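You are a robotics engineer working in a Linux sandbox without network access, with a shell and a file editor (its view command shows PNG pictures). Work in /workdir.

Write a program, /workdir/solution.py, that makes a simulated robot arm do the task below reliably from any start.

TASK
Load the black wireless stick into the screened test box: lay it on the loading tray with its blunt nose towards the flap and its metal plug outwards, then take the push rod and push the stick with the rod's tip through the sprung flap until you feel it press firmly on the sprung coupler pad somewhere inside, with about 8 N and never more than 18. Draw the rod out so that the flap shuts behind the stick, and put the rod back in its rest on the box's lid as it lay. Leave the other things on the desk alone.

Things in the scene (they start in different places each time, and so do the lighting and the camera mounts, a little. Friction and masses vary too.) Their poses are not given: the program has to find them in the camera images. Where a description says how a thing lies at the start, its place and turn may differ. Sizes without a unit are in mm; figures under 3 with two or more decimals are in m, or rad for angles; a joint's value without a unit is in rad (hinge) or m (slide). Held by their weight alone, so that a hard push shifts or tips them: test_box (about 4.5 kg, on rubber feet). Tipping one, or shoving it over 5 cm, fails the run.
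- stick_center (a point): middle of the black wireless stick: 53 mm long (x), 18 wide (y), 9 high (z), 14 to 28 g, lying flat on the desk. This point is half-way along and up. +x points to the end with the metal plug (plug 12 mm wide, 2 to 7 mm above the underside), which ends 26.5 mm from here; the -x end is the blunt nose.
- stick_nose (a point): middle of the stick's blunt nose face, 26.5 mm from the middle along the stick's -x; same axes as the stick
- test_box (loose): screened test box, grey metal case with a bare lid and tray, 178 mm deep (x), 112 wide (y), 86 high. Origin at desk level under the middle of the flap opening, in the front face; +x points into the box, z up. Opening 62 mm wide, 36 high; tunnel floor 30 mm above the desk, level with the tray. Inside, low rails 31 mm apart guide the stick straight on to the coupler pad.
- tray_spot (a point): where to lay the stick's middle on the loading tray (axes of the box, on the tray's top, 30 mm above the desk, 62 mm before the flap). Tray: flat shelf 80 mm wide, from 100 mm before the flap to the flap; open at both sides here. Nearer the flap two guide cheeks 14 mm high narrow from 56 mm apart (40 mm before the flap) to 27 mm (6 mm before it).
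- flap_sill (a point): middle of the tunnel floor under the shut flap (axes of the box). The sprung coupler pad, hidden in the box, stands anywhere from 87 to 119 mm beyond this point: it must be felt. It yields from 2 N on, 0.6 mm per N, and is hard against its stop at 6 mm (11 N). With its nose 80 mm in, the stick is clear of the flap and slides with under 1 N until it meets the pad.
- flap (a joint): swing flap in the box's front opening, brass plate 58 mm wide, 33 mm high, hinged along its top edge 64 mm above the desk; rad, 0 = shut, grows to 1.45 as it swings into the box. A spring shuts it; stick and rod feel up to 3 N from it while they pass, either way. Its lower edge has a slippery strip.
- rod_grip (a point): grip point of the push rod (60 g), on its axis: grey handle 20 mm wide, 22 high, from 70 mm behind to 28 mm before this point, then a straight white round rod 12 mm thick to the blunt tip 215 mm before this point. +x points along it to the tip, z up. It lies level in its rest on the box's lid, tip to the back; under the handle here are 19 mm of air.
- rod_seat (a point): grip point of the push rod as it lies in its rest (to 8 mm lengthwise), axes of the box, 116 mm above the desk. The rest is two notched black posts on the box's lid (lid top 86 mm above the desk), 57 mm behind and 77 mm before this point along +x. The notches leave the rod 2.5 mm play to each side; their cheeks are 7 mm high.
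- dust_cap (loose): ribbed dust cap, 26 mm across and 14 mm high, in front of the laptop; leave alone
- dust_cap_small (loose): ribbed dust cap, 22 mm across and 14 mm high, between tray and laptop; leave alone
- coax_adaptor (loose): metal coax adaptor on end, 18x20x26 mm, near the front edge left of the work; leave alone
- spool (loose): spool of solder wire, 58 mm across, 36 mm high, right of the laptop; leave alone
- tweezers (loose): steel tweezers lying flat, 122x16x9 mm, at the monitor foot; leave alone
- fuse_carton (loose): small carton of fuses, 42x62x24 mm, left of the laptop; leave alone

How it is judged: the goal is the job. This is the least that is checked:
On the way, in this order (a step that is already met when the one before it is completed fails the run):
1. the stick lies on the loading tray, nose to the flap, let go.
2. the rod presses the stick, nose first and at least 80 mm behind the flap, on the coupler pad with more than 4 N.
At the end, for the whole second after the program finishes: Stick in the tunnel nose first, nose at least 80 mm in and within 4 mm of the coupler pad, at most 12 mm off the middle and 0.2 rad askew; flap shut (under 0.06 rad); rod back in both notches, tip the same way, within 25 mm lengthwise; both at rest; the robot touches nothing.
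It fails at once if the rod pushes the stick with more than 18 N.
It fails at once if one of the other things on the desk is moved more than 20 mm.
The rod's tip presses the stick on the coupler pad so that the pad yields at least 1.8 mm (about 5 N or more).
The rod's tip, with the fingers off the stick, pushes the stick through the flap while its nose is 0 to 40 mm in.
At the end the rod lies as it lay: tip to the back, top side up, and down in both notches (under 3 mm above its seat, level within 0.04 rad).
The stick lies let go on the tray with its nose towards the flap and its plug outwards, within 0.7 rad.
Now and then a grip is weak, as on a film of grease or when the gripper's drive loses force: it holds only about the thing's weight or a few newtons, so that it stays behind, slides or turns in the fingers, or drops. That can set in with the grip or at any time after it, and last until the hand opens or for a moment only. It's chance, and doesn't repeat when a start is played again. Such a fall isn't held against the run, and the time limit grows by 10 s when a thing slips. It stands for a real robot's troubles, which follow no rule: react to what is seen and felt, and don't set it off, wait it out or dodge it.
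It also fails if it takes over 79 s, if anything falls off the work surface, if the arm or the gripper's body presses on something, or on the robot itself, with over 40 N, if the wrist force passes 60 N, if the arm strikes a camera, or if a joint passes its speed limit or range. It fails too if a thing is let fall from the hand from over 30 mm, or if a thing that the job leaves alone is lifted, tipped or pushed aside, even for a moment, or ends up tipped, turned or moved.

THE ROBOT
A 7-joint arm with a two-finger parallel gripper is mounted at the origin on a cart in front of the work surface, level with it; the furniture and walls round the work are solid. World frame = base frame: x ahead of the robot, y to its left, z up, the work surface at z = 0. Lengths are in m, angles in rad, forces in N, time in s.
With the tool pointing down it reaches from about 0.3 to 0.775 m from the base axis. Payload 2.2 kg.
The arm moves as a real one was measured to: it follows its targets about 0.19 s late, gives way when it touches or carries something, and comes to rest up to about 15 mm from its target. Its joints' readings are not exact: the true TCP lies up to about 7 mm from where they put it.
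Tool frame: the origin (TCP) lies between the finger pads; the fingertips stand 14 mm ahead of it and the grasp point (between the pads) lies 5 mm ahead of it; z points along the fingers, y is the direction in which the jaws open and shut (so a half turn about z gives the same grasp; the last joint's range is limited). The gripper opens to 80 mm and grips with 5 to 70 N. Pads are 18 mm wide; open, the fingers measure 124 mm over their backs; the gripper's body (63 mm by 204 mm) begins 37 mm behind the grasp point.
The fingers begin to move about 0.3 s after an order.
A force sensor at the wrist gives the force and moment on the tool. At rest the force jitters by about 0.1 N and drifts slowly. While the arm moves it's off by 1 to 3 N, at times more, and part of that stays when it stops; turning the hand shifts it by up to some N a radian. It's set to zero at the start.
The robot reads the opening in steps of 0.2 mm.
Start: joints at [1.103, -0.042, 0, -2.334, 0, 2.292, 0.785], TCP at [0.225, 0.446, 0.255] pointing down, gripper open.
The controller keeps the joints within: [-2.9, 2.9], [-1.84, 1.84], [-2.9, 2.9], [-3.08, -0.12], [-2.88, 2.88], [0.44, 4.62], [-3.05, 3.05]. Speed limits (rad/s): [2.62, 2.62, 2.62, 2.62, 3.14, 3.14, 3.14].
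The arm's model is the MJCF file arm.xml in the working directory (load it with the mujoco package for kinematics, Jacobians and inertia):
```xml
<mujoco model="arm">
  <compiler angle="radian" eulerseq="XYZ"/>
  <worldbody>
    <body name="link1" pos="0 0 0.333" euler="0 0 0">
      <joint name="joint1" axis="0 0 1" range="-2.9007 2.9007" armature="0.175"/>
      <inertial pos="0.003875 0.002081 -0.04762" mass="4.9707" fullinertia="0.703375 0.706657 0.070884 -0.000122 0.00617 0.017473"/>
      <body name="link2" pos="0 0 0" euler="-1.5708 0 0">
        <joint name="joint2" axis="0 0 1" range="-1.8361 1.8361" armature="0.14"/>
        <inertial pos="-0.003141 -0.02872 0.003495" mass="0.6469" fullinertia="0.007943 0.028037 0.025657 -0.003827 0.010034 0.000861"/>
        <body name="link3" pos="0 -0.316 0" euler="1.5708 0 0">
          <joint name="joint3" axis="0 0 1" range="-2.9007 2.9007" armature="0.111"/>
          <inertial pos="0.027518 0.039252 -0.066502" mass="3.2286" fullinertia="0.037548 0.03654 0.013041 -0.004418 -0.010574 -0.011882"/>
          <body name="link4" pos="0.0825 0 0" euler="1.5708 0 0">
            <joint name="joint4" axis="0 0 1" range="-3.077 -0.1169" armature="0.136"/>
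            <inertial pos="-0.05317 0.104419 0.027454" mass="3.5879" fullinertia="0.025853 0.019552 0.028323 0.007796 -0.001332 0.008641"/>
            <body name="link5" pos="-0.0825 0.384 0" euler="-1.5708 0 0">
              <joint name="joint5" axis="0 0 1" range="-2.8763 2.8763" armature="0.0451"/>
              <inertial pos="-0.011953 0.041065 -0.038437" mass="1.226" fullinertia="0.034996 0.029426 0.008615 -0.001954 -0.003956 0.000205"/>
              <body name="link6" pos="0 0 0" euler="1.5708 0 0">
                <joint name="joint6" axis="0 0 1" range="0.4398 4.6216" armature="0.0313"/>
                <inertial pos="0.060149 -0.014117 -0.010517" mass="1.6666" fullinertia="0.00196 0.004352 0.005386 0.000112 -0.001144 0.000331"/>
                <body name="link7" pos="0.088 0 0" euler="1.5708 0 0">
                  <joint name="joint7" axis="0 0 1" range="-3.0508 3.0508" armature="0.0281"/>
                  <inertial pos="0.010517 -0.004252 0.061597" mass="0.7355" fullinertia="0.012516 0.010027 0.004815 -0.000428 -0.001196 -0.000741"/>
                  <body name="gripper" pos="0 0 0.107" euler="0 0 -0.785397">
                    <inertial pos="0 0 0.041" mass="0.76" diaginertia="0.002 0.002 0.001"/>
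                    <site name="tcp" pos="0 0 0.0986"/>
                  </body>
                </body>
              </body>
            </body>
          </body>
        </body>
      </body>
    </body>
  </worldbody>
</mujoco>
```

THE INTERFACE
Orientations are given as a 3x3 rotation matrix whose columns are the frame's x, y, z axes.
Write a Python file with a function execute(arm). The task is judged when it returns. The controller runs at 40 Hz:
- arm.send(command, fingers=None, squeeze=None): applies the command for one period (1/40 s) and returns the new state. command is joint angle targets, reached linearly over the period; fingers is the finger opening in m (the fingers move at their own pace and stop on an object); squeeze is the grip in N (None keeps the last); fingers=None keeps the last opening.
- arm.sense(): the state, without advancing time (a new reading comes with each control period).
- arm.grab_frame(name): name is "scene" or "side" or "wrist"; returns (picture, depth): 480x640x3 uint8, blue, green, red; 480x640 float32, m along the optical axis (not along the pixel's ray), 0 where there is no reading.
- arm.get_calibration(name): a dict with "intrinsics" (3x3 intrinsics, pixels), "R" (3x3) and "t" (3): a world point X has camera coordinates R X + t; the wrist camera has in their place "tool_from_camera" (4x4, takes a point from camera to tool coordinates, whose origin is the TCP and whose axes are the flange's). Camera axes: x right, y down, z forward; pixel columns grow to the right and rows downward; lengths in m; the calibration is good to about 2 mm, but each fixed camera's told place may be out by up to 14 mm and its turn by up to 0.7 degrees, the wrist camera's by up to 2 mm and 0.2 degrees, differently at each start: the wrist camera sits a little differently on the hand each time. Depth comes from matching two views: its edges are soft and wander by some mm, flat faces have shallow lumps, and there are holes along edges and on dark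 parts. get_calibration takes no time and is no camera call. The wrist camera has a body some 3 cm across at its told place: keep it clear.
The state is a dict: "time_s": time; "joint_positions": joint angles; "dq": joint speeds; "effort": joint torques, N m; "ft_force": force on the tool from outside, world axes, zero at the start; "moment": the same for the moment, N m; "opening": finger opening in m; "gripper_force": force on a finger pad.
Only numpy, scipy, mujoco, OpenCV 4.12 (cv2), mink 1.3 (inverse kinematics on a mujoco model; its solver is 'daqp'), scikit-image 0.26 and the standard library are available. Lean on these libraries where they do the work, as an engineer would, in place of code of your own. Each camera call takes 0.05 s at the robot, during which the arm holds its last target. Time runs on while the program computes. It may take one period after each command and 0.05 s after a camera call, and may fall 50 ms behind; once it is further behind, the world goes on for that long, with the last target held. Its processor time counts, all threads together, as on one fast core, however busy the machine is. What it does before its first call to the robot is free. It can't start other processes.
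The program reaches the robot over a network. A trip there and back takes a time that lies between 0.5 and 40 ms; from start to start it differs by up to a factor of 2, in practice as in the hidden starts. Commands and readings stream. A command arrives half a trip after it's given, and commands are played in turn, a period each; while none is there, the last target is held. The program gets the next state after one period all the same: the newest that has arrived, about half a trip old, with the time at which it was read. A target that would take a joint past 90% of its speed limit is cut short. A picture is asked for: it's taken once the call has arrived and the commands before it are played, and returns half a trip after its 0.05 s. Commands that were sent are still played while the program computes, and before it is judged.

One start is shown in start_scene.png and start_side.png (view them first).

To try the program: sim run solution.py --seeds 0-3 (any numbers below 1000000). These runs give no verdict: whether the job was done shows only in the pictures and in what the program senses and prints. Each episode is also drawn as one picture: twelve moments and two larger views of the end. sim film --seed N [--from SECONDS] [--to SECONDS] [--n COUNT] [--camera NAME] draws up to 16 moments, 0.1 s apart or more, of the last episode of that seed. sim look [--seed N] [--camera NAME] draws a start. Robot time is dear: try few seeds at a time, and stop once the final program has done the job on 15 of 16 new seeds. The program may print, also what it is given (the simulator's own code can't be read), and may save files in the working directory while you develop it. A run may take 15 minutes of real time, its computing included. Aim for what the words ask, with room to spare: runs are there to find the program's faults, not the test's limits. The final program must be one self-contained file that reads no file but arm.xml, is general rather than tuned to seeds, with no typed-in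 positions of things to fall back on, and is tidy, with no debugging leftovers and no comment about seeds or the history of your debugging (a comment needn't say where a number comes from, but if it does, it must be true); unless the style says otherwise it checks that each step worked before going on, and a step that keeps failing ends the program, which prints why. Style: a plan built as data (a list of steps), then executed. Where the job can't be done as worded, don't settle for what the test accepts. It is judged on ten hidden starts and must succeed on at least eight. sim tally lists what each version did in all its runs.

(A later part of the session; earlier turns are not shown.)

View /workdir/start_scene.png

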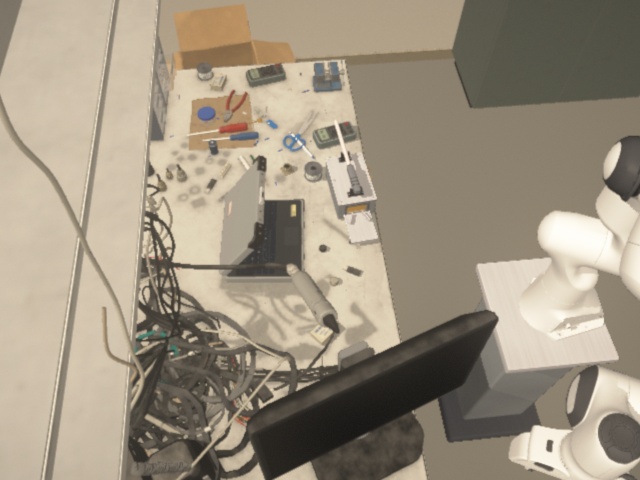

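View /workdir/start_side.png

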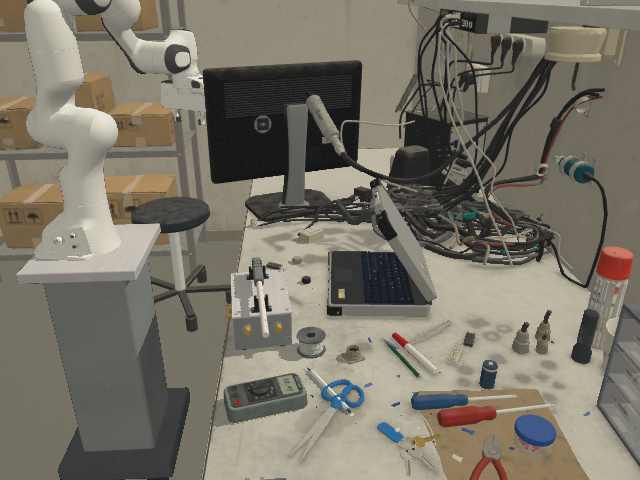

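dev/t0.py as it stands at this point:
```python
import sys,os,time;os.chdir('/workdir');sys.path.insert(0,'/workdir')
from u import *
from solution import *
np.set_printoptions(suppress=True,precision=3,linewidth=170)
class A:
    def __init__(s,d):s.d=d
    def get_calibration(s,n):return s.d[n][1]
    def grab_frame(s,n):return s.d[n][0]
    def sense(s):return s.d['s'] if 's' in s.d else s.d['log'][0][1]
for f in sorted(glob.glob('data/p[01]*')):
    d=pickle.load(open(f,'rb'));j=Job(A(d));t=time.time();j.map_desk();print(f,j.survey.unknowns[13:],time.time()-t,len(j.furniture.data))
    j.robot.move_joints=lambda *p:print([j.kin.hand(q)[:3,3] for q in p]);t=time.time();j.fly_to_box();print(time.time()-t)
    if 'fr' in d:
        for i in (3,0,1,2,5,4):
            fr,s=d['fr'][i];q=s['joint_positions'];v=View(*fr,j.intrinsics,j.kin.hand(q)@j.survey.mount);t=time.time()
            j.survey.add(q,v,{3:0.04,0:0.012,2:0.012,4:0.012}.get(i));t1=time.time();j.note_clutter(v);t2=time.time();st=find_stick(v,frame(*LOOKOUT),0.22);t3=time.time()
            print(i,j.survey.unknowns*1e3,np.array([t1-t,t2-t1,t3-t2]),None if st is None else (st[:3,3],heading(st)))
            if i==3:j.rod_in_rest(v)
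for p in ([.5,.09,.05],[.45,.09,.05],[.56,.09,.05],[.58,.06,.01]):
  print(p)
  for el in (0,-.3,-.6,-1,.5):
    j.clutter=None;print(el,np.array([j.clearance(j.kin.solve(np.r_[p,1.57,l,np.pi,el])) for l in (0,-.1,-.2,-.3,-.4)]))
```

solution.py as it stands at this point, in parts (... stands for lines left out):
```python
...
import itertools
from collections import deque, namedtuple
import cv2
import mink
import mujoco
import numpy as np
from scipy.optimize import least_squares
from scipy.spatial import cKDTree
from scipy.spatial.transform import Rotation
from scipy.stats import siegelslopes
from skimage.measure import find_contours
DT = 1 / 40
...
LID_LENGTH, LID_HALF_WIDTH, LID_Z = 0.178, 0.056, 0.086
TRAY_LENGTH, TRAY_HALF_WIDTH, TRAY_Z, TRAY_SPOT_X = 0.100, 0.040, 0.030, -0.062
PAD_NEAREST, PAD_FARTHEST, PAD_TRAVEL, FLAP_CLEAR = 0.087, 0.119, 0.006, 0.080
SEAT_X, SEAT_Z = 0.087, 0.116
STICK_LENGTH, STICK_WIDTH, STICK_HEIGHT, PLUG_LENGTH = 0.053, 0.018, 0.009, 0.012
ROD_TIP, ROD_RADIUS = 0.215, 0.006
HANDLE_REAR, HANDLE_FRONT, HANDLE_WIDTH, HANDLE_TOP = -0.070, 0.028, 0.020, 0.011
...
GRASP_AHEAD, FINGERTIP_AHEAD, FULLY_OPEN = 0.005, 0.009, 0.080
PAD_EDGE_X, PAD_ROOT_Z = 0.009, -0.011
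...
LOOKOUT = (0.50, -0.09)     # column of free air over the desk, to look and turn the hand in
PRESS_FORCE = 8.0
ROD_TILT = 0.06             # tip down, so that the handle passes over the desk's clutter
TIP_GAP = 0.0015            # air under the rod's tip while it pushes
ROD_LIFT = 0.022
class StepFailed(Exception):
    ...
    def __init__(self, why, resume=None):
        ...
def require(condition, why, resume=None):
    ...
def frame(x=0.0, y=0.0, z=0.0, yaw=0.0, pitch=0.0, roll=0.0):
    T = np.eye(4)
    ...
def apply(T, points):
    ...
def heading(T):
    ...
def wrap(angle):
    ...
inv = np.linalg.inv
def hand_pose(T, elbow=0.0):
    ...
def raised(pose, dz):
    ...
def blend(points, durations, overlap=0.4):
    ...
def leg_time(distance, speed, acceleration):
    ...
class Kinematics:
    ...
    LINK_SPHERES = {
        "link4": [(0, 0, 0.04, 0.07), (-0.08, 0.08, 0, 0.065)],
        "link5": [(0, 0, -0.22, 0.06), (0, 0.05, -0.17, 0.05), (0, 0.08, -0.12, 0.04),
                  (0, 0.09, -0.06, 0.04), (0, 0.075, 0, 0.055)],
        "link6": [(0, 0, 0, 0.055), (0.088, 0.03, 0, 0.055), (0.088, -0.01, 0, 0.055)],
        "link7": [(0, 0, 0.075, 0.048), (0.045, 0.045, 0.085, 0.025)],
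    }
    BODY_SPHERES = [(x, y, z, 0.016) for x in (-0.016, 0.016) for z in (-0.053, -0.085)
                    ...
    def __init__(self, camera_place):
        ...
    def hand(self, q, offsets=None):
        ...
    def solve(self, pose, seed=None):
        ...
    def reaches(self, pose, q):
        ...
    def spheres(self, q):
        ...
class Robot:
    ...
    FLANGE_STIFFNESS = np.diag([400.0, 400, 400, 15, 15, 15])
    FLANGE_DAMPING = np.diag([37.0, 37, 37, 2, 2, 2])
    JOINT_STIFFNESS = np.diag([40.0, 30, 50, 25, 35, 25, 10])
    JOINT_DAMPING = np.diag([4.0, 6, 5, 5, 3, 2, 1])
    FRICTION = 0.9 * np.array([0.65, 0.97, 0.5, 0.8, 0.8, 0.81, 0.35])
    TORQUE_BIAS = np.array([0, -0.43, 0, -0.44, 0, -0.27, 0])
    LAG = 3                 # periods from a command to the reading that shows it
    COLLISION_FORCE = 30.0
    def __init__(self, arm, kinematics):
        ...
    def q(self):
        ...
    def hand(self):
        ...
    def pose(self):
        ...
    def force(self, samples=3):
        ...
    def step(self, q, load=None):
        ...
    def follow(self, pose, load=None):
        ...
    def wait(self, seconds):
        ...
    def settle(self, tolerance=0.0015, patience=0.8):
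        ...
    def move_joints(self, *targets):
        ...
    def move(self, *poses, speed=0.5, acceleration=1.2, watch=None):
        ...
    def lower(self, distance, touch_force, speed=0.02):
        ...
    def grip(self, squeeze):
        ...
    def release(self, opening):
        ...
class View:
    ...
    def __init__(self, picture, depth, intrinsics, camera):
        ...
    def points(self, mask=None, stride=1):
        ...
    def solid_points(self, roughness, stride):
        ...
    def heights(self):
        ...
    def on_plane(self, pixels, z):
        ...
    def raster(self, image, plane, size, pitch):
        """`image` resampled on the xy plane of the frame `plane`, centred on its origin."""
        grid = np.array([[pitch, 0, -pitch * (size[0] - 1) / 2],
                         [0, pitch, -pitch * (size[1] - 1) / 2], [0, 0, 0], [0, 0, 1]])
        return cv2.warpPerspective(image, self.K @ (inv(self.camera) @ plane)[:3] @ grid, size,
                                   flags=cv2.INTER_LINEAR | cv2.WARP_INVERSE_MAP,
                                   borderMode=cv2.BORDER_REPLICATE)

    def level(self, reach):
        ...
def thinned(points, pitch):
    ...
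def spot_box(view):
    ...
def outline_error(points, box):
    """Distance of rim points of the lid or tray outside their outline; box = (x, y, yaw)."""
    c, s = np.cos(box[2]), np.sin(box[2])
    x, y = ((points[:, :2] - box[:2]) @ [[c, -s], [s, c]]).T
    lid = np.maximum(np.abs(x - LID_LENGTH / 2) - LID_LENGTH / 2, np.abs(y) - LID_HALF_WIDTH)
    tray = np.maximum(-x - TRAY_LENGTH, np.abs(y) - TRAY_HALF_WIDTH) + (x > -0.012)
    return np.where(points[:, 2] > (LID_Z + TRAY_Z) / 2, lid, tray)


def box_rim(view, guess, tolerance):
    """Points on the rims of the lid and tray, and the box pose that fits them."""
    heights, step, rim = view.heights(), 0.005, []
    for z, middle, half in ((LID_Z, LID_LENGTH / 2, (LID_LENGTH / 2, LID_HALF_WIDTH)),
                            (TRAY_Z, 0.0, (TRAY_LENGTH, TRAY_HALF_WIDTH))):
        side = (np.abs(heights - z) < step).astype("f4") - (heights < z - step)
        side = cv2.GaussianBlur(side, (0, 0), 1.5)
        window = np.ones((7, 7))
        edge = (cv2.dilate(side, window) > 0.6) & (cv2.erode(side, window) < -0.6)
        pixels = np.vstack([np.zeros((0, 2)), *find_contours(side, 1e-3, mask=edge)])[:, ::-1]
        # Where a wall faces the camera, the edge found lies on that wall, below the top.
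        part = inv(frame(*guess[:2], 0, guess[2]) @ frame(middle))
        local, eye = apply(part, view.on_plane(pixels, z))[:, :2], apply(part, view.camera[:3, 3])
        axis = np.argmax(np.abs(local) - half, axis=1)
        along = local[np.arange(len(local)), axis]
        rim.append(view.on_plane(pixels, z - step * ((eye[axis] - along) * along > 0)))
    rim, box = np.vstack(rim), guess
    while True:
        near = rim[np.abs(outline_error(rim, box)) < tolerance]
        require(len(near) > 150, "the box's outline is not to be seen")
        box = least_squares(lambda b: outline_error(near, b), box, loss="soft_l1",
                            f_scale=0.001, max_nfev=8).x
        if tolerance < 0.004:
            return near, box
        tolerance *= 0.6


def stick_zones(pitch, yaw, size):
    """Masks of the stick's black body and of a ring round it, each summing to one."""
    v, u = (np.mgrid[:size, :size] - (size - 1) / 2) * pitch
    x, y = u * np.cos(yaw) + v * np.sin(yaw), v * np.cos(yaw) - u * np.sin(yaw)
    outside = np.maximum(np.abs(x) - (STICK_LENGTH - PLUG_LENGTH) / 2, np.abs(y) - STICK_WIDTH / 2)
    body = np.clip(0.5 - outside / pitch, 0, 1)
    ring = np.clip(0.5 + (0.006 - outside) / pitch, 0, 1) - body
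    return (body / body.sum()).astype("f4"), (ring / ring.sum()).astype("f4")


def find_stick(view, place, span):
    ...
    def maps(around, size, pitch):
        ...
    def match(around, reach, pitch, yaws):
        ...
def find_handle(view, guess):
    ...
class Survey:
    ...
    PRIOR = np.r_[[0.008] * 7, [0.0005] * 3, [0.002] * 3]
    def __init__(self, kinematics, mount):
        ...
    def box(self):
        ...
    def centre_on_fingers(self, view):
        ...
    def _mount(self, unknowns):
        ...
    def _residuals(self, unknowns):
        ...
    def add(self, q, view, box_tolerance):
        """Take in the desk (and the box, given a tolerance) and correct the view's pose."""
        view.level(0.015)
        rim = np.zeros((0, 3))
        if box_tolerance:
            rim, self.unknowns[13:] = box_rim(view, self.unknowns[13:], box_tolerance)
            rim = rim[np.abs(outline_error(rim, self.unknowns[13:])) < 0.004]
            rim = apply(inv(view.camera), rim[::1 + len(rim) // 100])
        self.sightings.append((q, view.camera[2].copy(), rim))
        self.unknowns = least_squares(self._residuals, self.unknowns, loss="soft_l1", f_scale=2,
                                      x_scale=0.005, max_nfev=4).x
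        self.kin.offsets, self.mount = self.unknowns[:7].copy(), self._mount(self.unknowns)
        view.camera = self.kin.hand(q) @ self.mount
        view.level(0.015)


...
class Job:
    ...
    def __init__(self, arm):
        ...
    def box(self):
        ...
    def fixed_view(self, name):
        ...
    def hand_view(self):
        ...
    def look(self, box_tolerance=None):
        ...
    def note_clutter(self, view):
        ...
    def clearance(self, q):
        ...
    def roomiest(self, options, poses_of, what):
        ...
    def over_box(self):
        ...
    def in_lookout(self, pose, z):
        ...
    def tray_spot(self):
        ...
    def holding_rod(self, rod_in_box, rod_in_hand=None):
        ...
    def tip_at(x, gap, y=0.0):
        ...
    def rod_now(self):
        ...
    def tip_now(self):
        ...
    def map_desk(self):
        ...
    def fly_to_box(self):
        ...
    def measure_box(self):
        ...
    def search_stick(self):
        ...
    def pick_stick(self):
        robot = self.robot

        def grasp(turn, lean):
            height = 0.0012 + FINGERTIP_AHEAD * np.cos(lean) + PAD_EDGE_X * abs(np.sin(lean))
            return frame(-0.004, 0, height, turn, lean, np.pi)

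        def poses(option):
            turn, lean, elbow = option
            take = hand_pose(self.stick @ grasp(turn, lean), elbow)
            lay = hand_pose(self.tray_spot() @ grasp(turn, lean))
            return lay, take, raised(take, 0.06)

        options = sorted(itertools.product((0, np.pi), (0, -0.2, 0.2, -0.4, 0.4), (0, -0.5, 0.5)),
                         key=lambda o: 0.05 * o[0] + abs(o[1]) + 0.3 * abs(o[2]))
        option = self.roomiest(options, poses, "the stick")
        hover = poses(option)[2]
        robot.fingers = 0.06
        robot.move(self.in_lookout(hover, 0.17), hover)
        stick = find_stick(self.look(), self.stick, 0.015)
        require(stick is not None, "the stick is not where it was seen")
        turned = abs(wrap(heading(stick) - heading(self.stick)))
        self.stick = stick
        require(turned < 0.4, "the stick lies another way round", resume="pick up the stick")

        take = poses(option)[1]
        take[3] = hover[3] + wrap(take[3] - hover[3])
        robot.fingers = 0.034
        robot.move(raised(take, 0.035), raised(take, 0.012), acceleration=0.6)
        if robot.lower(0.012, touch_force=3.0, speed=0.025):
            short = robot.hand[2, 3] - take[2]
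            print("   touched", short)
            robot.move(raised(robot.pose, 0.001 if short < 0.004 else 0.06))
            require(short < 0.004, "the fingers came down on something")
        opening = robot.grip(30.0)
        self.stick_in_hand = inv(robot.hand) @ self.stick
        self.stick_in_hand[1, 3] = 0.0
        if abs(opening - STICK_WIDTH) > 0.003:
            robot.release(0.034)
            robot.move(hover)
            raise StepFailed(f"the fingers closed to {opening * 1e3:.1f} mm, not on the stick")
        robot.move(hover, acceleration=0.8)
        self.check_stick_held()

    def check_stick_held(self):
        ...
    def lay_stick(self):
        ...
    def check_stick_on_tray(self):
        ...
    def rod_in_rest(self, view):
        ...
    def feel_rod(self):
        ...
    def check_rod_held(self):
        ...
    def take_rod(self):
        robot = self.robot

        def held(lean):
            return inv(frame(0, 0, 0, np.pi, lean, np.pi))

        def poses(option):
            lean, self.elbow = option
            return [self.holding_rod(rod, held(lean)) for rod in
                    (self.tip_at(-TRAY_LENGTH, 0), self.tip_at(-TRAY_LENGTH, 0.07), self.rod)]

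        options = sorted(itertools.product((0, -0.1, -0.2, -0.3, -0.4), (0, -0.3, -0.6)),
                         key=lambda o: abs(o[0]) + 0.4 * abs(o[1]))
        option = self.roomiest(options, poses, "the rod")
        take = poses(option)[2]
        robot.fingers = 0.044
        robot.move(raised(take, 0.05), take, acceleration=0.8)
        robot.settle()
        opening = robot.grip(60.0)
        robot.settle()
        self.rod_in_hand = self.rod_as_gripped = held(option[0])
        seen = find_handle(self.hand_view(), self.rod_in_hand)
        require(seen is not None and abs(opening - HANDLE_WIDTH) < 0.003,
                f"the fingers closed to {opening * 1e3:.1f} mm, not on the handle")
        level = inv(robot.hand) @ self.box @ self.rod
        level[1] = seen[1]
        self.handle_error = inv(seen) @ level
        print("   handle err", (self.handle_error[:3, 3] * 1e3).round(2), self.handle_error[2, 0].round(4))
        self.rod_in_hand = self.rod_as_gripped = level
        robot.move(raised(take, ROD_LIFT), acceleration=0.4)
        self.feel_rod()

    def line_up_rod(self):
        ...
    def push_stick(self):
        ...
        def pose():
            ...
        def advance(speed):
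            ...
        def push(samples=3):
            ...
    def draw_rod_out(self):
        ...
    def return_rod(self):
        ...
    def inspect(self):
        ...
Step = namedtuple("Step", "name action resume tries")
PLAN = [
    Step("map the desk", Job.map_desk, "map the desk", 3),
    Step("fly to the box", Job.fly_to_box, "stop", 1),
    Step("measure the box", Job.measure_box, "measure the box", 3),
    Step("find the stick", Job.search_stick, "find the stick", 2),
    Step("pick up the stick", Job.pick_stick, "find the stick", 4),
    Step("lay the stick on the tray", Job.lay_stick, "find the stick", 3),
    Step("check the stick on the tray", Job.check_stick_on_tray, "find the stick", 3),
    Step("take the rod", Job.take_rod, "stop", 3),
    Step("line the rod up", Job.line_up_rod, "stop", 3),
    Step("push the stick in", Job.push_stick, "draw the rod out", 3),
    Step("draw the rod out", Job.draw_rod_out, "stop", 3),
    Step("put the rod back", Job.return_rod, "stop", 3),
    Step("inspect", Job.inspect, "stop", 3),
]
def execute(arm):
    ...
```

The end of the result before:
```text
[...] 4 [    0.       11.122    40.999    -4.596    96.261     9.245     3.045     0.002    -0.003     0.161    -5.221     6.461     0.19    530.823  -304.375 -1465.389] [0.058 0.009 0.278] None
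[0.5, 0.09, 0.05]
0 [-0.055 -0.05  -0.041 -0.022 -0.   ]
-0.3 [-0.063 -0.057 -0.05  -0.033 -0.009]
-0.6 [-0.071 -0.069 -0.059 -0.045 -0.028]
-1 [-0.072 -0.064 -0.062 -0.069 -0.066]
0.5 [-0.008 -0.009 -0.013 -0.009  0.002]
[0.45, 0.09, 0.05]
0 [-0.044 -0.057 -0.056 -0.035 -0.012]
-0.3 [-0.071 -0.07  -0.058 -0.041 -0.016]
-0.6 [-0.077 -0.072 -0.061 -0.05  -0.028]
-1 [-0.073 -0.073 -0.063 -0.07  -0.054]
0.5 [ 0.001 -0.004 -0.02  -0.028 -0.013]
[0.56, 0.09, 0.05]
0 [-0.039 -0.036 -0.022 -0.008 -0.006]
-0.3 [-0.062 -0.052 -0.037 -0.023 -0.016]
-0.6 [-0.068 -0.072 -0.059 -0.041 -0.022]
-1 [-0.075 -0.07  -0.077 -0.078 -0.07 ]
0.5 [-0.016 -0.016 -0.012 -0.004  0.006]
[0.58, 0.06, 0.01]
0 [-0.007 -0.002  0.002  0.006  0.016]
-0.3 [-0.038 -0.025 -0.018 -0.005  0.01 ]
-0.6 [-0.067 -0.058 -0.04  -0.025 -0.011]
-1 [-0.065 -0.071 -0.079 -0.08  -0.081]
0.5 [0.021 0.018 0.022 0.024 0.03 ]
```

```bash
cd /workdir; python - <<'E'
s=open('solution.py').read()
s=s.replace('''least_squares(self._residuals, self.unknowns, loss="soft_l1", f_scale=2,
                                      x_scale=0.005, max_nfev=4).x''','''least_squares(self._residuals, self.unknowns, max_nfev=3).x''')
s=s.replace('''                                   flags=cv2.INTER_LINEAR | cv2.WARP_INVERSE_MAP,
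                                   borderMode=cv2.BORDER_REPLICATE)''','''                                   flags=cv2.INTER_LINEAR | cv2.WARP_INVERSE_MAP)''')
s=s.replace('''    ring = np.clip(0.5 + (0.006 - outside) / pitch, 0, 1) - body
''','''    ring = np.clip(0.5 + (0.0025 - np.abs(outside - 0.004)) / pitch, 0, 1)
''')
s=s.replace("(0, -0.3, -0.6))","(0, 0.3, 0.6, 0.9))").replace("(0, -0.5, 0.5))","(0, 0.5, -0.5))")
open('solution.py','w').write(s)
t=open('dev/t0.py').read()
t=t[:t.index('for p in ([.5')]+'''
for p in ([.5,.09,.05],[.45,.09,.05],[.56,.09,.05],[.5,.09,.12]):
  print(p)
  for el in (0,.3,.6,.9,1.2):
    r=[]
    for l in (0,-.1,-.2,-.3,-.4):
      q=j.kin.solve(np.r_[p,1.57,l,np.pi,el]);c,ra=j.kin.spheres(q);dd=j.furniture.query(c)[0]-ra;r.append('%.3f(%d)'%(dd.min(),dd.argmin()))
    print(el,r,q)
'''
open('dev/t0.py','w').write(t)
E
cd dev; OMP_NUM_THREADS=1 python t0.py | tail -n +17
```

```text
   mount [-1.6   1.38 -0.02]
data/p1_0_1202.pkl [ 0.497 -0.266 -1.571] 0.29993391036987305 2860
[array([0.149, 0.295, 0.51 ]), array([ 0.289, -0.16 ,  0.51 ]), array([ 0.497, -0.276,  0.22 ])]
0.08912110328674316
3 [   -9.831     1.273    -6.092     2.313    20.075     2.747    18.552     0.324     0.707     0.324    -2.601     2.722     8.43    495.455  -269.311 -1621.852] [0.085 0.01  0.357] None
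rod in its rest: 43.7 mm along, -9.0 mm up, slope -0.030
   stick score 0.51 [0.82 0.01]
0 [    0.        4.597     5.786     6.139    17.542     0.423   -13.029    -0.001     0.002    -0.002    -0.501     1.85     -0.813   514.916  -261.627 -1632.678] [0.082 0.01  0.264] (array([ 0.581, -0.006,  0.   ]), np.float64(0.8593312926638315))
   stick score 0.47 [0.23 0.01]
1 [    0.        4.597     5.786     6.139    17.542     0.423   -13.029    -0.001     0.002    -0.002    -0.501     1.85     -0.813   514.916  -261.627 -1632.678] [0.026 0.01  0.288] (array([ 0.58 , -0.005,  0.   ]), np.float64(0.8459979593304982))
2 [    0.        4.597     5.786     6.139    17.542     0.423   -13.029    -0.001     0.002    -0.002    -0.501     1.85     -0.813   514.839  -261.482 -1632.678] [0.045 0.007 0.334] None
   stick score 0.53 [0.92 0.01]
5 [    0.        4.597     5.786     6.139    17.542     0.423   -13.029    -0.001     0.002    -0.002    -0.501     1.85     -0.813   514.839  -261.482 -1632.678] [0.03  0.011 0.37 ] (array([ 0.58 , -0.006,  0.   ]), np.float64(0.8593312926638315))
   stick score 0.45 [0.77 0.01]
4 [   -0.       11.346     2.763    23.8      18.985   -12.749    51.498     0.122     0.303     2.406    -1.13     -0.395     3.219   522.077  -265.558 -1730.948] [0.084 0.014 0.355] (array([ 0.604, -0.018,  0.   ]), np.float64(0.7247983674643984))
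   mount [-0.64 -0.72 -0.28]
data/p1_1_1201.pkl [ 0.538 -0.331 -1.521] 0.15253281593322754 2648
[array([0.149, 0.295, 0.51 ]), array([ 0.279, -0.177,  0.51 ]), array([ 0.538, -0.341,  0.22 ])]
0.08566856384277344
3 [    3.095     0.335     8.095    -3.337     3.582    -0.624   -12.252    -0.2      -0.52      0.026    -4.011     4.979    -4.083   541.002  -319.653 -1487.652] [0.088 0.01  0.339] None
Traceback (most recent call last):
  File "/workdir/dev/t0.py", line 18, in <module>
    if i==3:j.rod_in_rest(v)
            ~~~~~~~~~~~~~^^^
  File "/workdir/solution.py", line 815, in rod_in_rest
    require(rod is not None, "the rod is not in its rest", resume="stop")
    ~~~~~~~^^^^^^^^^^^^^^^^^^^^^^^^^^^^^^^^^^^^^^^^^^^^^^^^^^^^^^^^^^^^^^
  File "/workdir/solution.py", line 52, in require
    raise StepFailed(why, resume)
solution.StepFailed: the rod is not in its rest
```

```bash
cd /workdir; python - <<'E'
s=open('solution.py').read()
s=s.replace(" - TRAY_HALF_WIDTH) + (x > -0.012)"," - TRAY_HALF_WIDTH)")
s=s.replace('''        rim.append(view.on_plane(pixels, z - step * ((eye[axis] - along) * along > 0)))
''','''        edge = view.on_plane(pixels, z - step * ((eye[axis] - along) * along > 0))
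        rim.append(edge if z == LID_Z else edge[local[:, 0] < -0.02])
''')
s=s.replace("least_squares(self._residuals, self.unknowns, max_nfev=3).x","least_squares(self._residuals, self.unknowns, max_nfev=4, ftol=0.01).x")
open('solution.py','w').write(s)
E
cd dev; OMP_NUM_THREADS=1 python t0.py | tail -n +17
```

```text
   mount [-1.6   1.38 -0.02]
data/p1_0_1202.pkl [ 0.497 -0.266 -1.571] 0.2065105438232422 2860
[array([0.149, 0.295, 0.51 ]), array([ 0.289, -0.16 ,  0.51 ]), array([ 0.497, -0.276,  0.22 ])]
0.09284830093383789
3 [   -0.        0.569     7.295     0.262    17.103     1.509     0.537     0.       -0.        0.018    -0.908     1.164     0.034   515.156  -258.719 -1644.713] [0.084 0.01  0.381] None
rod in its rest: 6.6 mm along, 1.2 mm up, slope -0.001
   stick score 0.51 [0.79 0.01]
0 [   -0.        5.367     5.327     7.189    17.718     0.26    -13.427    -0.003     0.004     0.016    -0.378     1.787    -0.839   515.03   -261.46  -1632.278] [0.079 0.012 0.361] (array([ 0.581, -0.006,  0.   ]), np.float64(0.8593312926638315))
   stick score 0.47 [0.23 0.01]
1 [   -0.        5.384     4.689     7.356    18.044    -0.942   -13.783    -0.005     0.01      0.041    -1.117     0.955    -0.861   514.689  -261.721 -1632.676] [0.035 0.008 0.357] (array([ 0.581, -0.005,  0.   ]), np.float64(0.8459979593304982))
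2 [   -0.        5.45      4.663     7.507    17.995    -1.146   -13.869    -0.005     0.01      0.055    -1.168     1.022    -0.867   514.654  -261.684 -1632.545] [0.074 0.011 0.358] None
   stick score 0.53 [0.94 0.01]
5 [   -0.        5.254     4.066     7.421    18.631    -2.357   -14.561    -0.        0.008     0.049    -2.056     0.331    -0.91    514.294  -261.801 -1632.81 ] [0.045 0.012 0.286] (array([ 0.58 , -0.007,  0.   ]), np.float64(0.8459979593304982))
   stick score 0.45 [0.77 0.01]
4 [   -0.        5.336     4.84      7.589    18.754    -2.666   -14.934    -0.126     0.193     0.04     -2.178     0.059    -0.933   514.723  -261.535 -1632.104] [0.047 0.007 0.246] (array([ 0.58 , -0.008,  0.   ]), np.float64(0.7993312926638315))
   mount [-0.64 -0.72 -0.28]
data/p1_1_1201.pkl [ 0.538 -0.331 -1.521] 0.12032866477966309 2648
[array([0.149, 0.295, 0.51 ]), array([ 0.279, -0.177,  0.51 ]), array([ 0.538, -0.341,  0.22 ])]
0.07849001884460449
3 [    0.        2.987     7.085    -0.795    16.436     3.05      0.448     0.       -0.001     0.048    -0.998     1.045     0.028   521.342  -323.877 -1439.875] [0.072 0.008 0.244] None
rod in its rest: -2.5 mm along, 0.0 mm up, slope -0.002
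0 [   -0.        1.19      6.999    -4.079    15.584     4.401   -12.967    -0.003     0.005    -0.012    -1.468     1.998    -0.81    520.23   -323.007 -1423.91 ] [0.045 0.007 0.226] None
   stick score 0.55 [0.97 0.01]
1 [    0.        1.14      7.103    -4.094    15.961     4.166   -13.348    -0.002     0.004    -0.024    -1.377     1.677    -0.834   520.223  -322.886 -1423.595] [0.018 0.006 0.225] (array([0.475, 0.053, 0.   ]), np.float64(2.3422613609259617))
2 [    0.        1.5       7.61     -3.47     15.474     3.902   -13.151    -0.003     0.004     0.012    -1.426     1.969    -0.822   520.438  -322.858 -1423.301] [0.044 0.006 0.224] None
   stick score 0.65 [0.91 0.01]
5 [    0.        1.5       9.003    -3.615    17.534     4.761   -14.457    -0.003     0.004     0.028    -0.218     0.668    -0.904   521.115  -322.011 -1421.828] [0.027 0.006 0.224] (array([0.476, 0.053, 0.   ]), np.float64(2.345594694259295))
4 [    0.        1.452     9.565    -3.634    17.65      4.644   -14.741    -0.371     0.042     0.023    -0.228     0.472    -0.921   521.339  -322.145 -1421.037] [0.044 0.006 0.218] None
[0.5, 0.09, 0.05]
0 ['-0.033(38)', '-0.025(38)', '-0.017(38)', '0.002(38)', '0.024(37)'] [ 0.125  0.431  0.    -2.3    0.862  2.618 -1.435]
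0.3 ['-0.002(39)', '-0.006(39)', '-0.004(38)', '0.006(39)', '0.025(39)'] [-0.187  0.447  0.3   -2.325  0.659  2.704 -1.304]
0.6 ['0.023(39)', '0.024(39)', '0.021(39)', '0.020(39)', '0.030(39)'] [-0.526  0.518  0.6   -2.355  0.309  2.783 -1.06 ]
0.9 ['0.035(32)', '0.039(32)', '0.046(32)', '0.052(32)', '0.057(32)'] [-0.944  0.763  0.9   -2.341 -0.526  2.751 -0.46 ]
1.2 ['0.035(32)', '0.039(32)', '0.046(32)', '0.052(32)', '0.057(32)'] [-1.279  1.31   1.2   -2.254 -1.29   2.31  -0.015]
[0.45, 0.09, 0.05]
0 ['-0.021(39)', '-0.034(39)', '-0.031(39)', '-0.010(39)', '0.013(38)'] [ 0.155  0.347 -0.    -2.449  0.976  2.665 -1.532]
0.3 ['0.005(39)', '-0.008(39)', '-0.019(39)', '-0.010(39)', '0.012(39)'] [-0.159  0.359  0.3   -2.469  0.821  2.744 -1.433]
0.6 ['0.026(32)', '0.029(32)', '0.015(39)', '0.003(39)', '0.012(39)'] [-0.493  0.415  0.6   -2.5    0.557  2.829 -1.249]
0.9 ['0.026(32)', '0.029(32)', '0.035(32)', '0.043(32)', '0.052(32)'] [-0.968  0.643  0.9   -2.517 -0.395  2.865 -0.555]
1.2 ['0.026(32)', '0.029(32)', '0.035(32)', '0.043(32)', '0.052(32)'] [-1.392  1.303  1.2   -2.407 -1.377  2.321  0.048]
[0.56, 0.09, 0.05]
0 ['-0.017(38)', '-0.012(38)', '0.001(37)', '0.016(39)', '0.017(39)'] [ 0.096  0.54  -0.    -2.104  0.744  2.549 -1.329]
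0.3 ['0.009(32)', '0.009(32)', '0.013(32)', '0.021(32)', '0.031(32)'] [-0.208  0.56   0.3   -2.129  0.492  2.636 -1.168]
0.6 ['0.009(32)', '0.009(32)', '0.013(32)', '0.021(32)', '0.031(32)'] [-0.535  0.649  0.6   -2.152  0.09   2.695 -0.894]
0.9 ['0.009(32)', '0.009(32)', '0.013(32)', '0.021(32)', '0.031(32)'] [-0.884  0.888  0.9   -2.124 -0.581  2.621 -0.434]
1.2 ['0.009(32)', '0.009(32)', '0.013(32)', '0.021(32)', '0.031(32)'] [-1.148  1.338  1.2   -2.056 -1.203  2.271 -0.096]
[0.5, 0.09, 0.12]
0 ['-0.031(39)', '-0.025(39)', '-0.018(39)', '-0.002(38)', '0.018(39)'] [ 0.102  0.25  -0.    -2.35   0.708  2.519 -1.275]
0.3 ['-0.024(39)', '-0.017(39)', '-0.012(39)', '0.001(39)', '0.020(39)'] [-0.201  0.26   0.3   -2.362  0.599  2.563 -1.203]
0.6 ['-0.011(39)', '-0.008(39)', '-0.001(39)', '0.006(39)', '0.021(39)'] [-0.51   0.299  0.6   -2.376  0.448  2.608 -1.1  ]
0.9 ['0.008(39)', '0.012(39)', '0.016(39)', '0.022(39)', '0.030(39)'] [-0.835  0.401  0.9   -2.393  0.167  2.654 -0.902]
1.2 ['0.029(32)', '0.033(32)', '0.037(32)', '0.043(32)', '0.050(32)'] [-1.212  0.798  1.2   -2.359 -0.662  2.553 -0.318]
```

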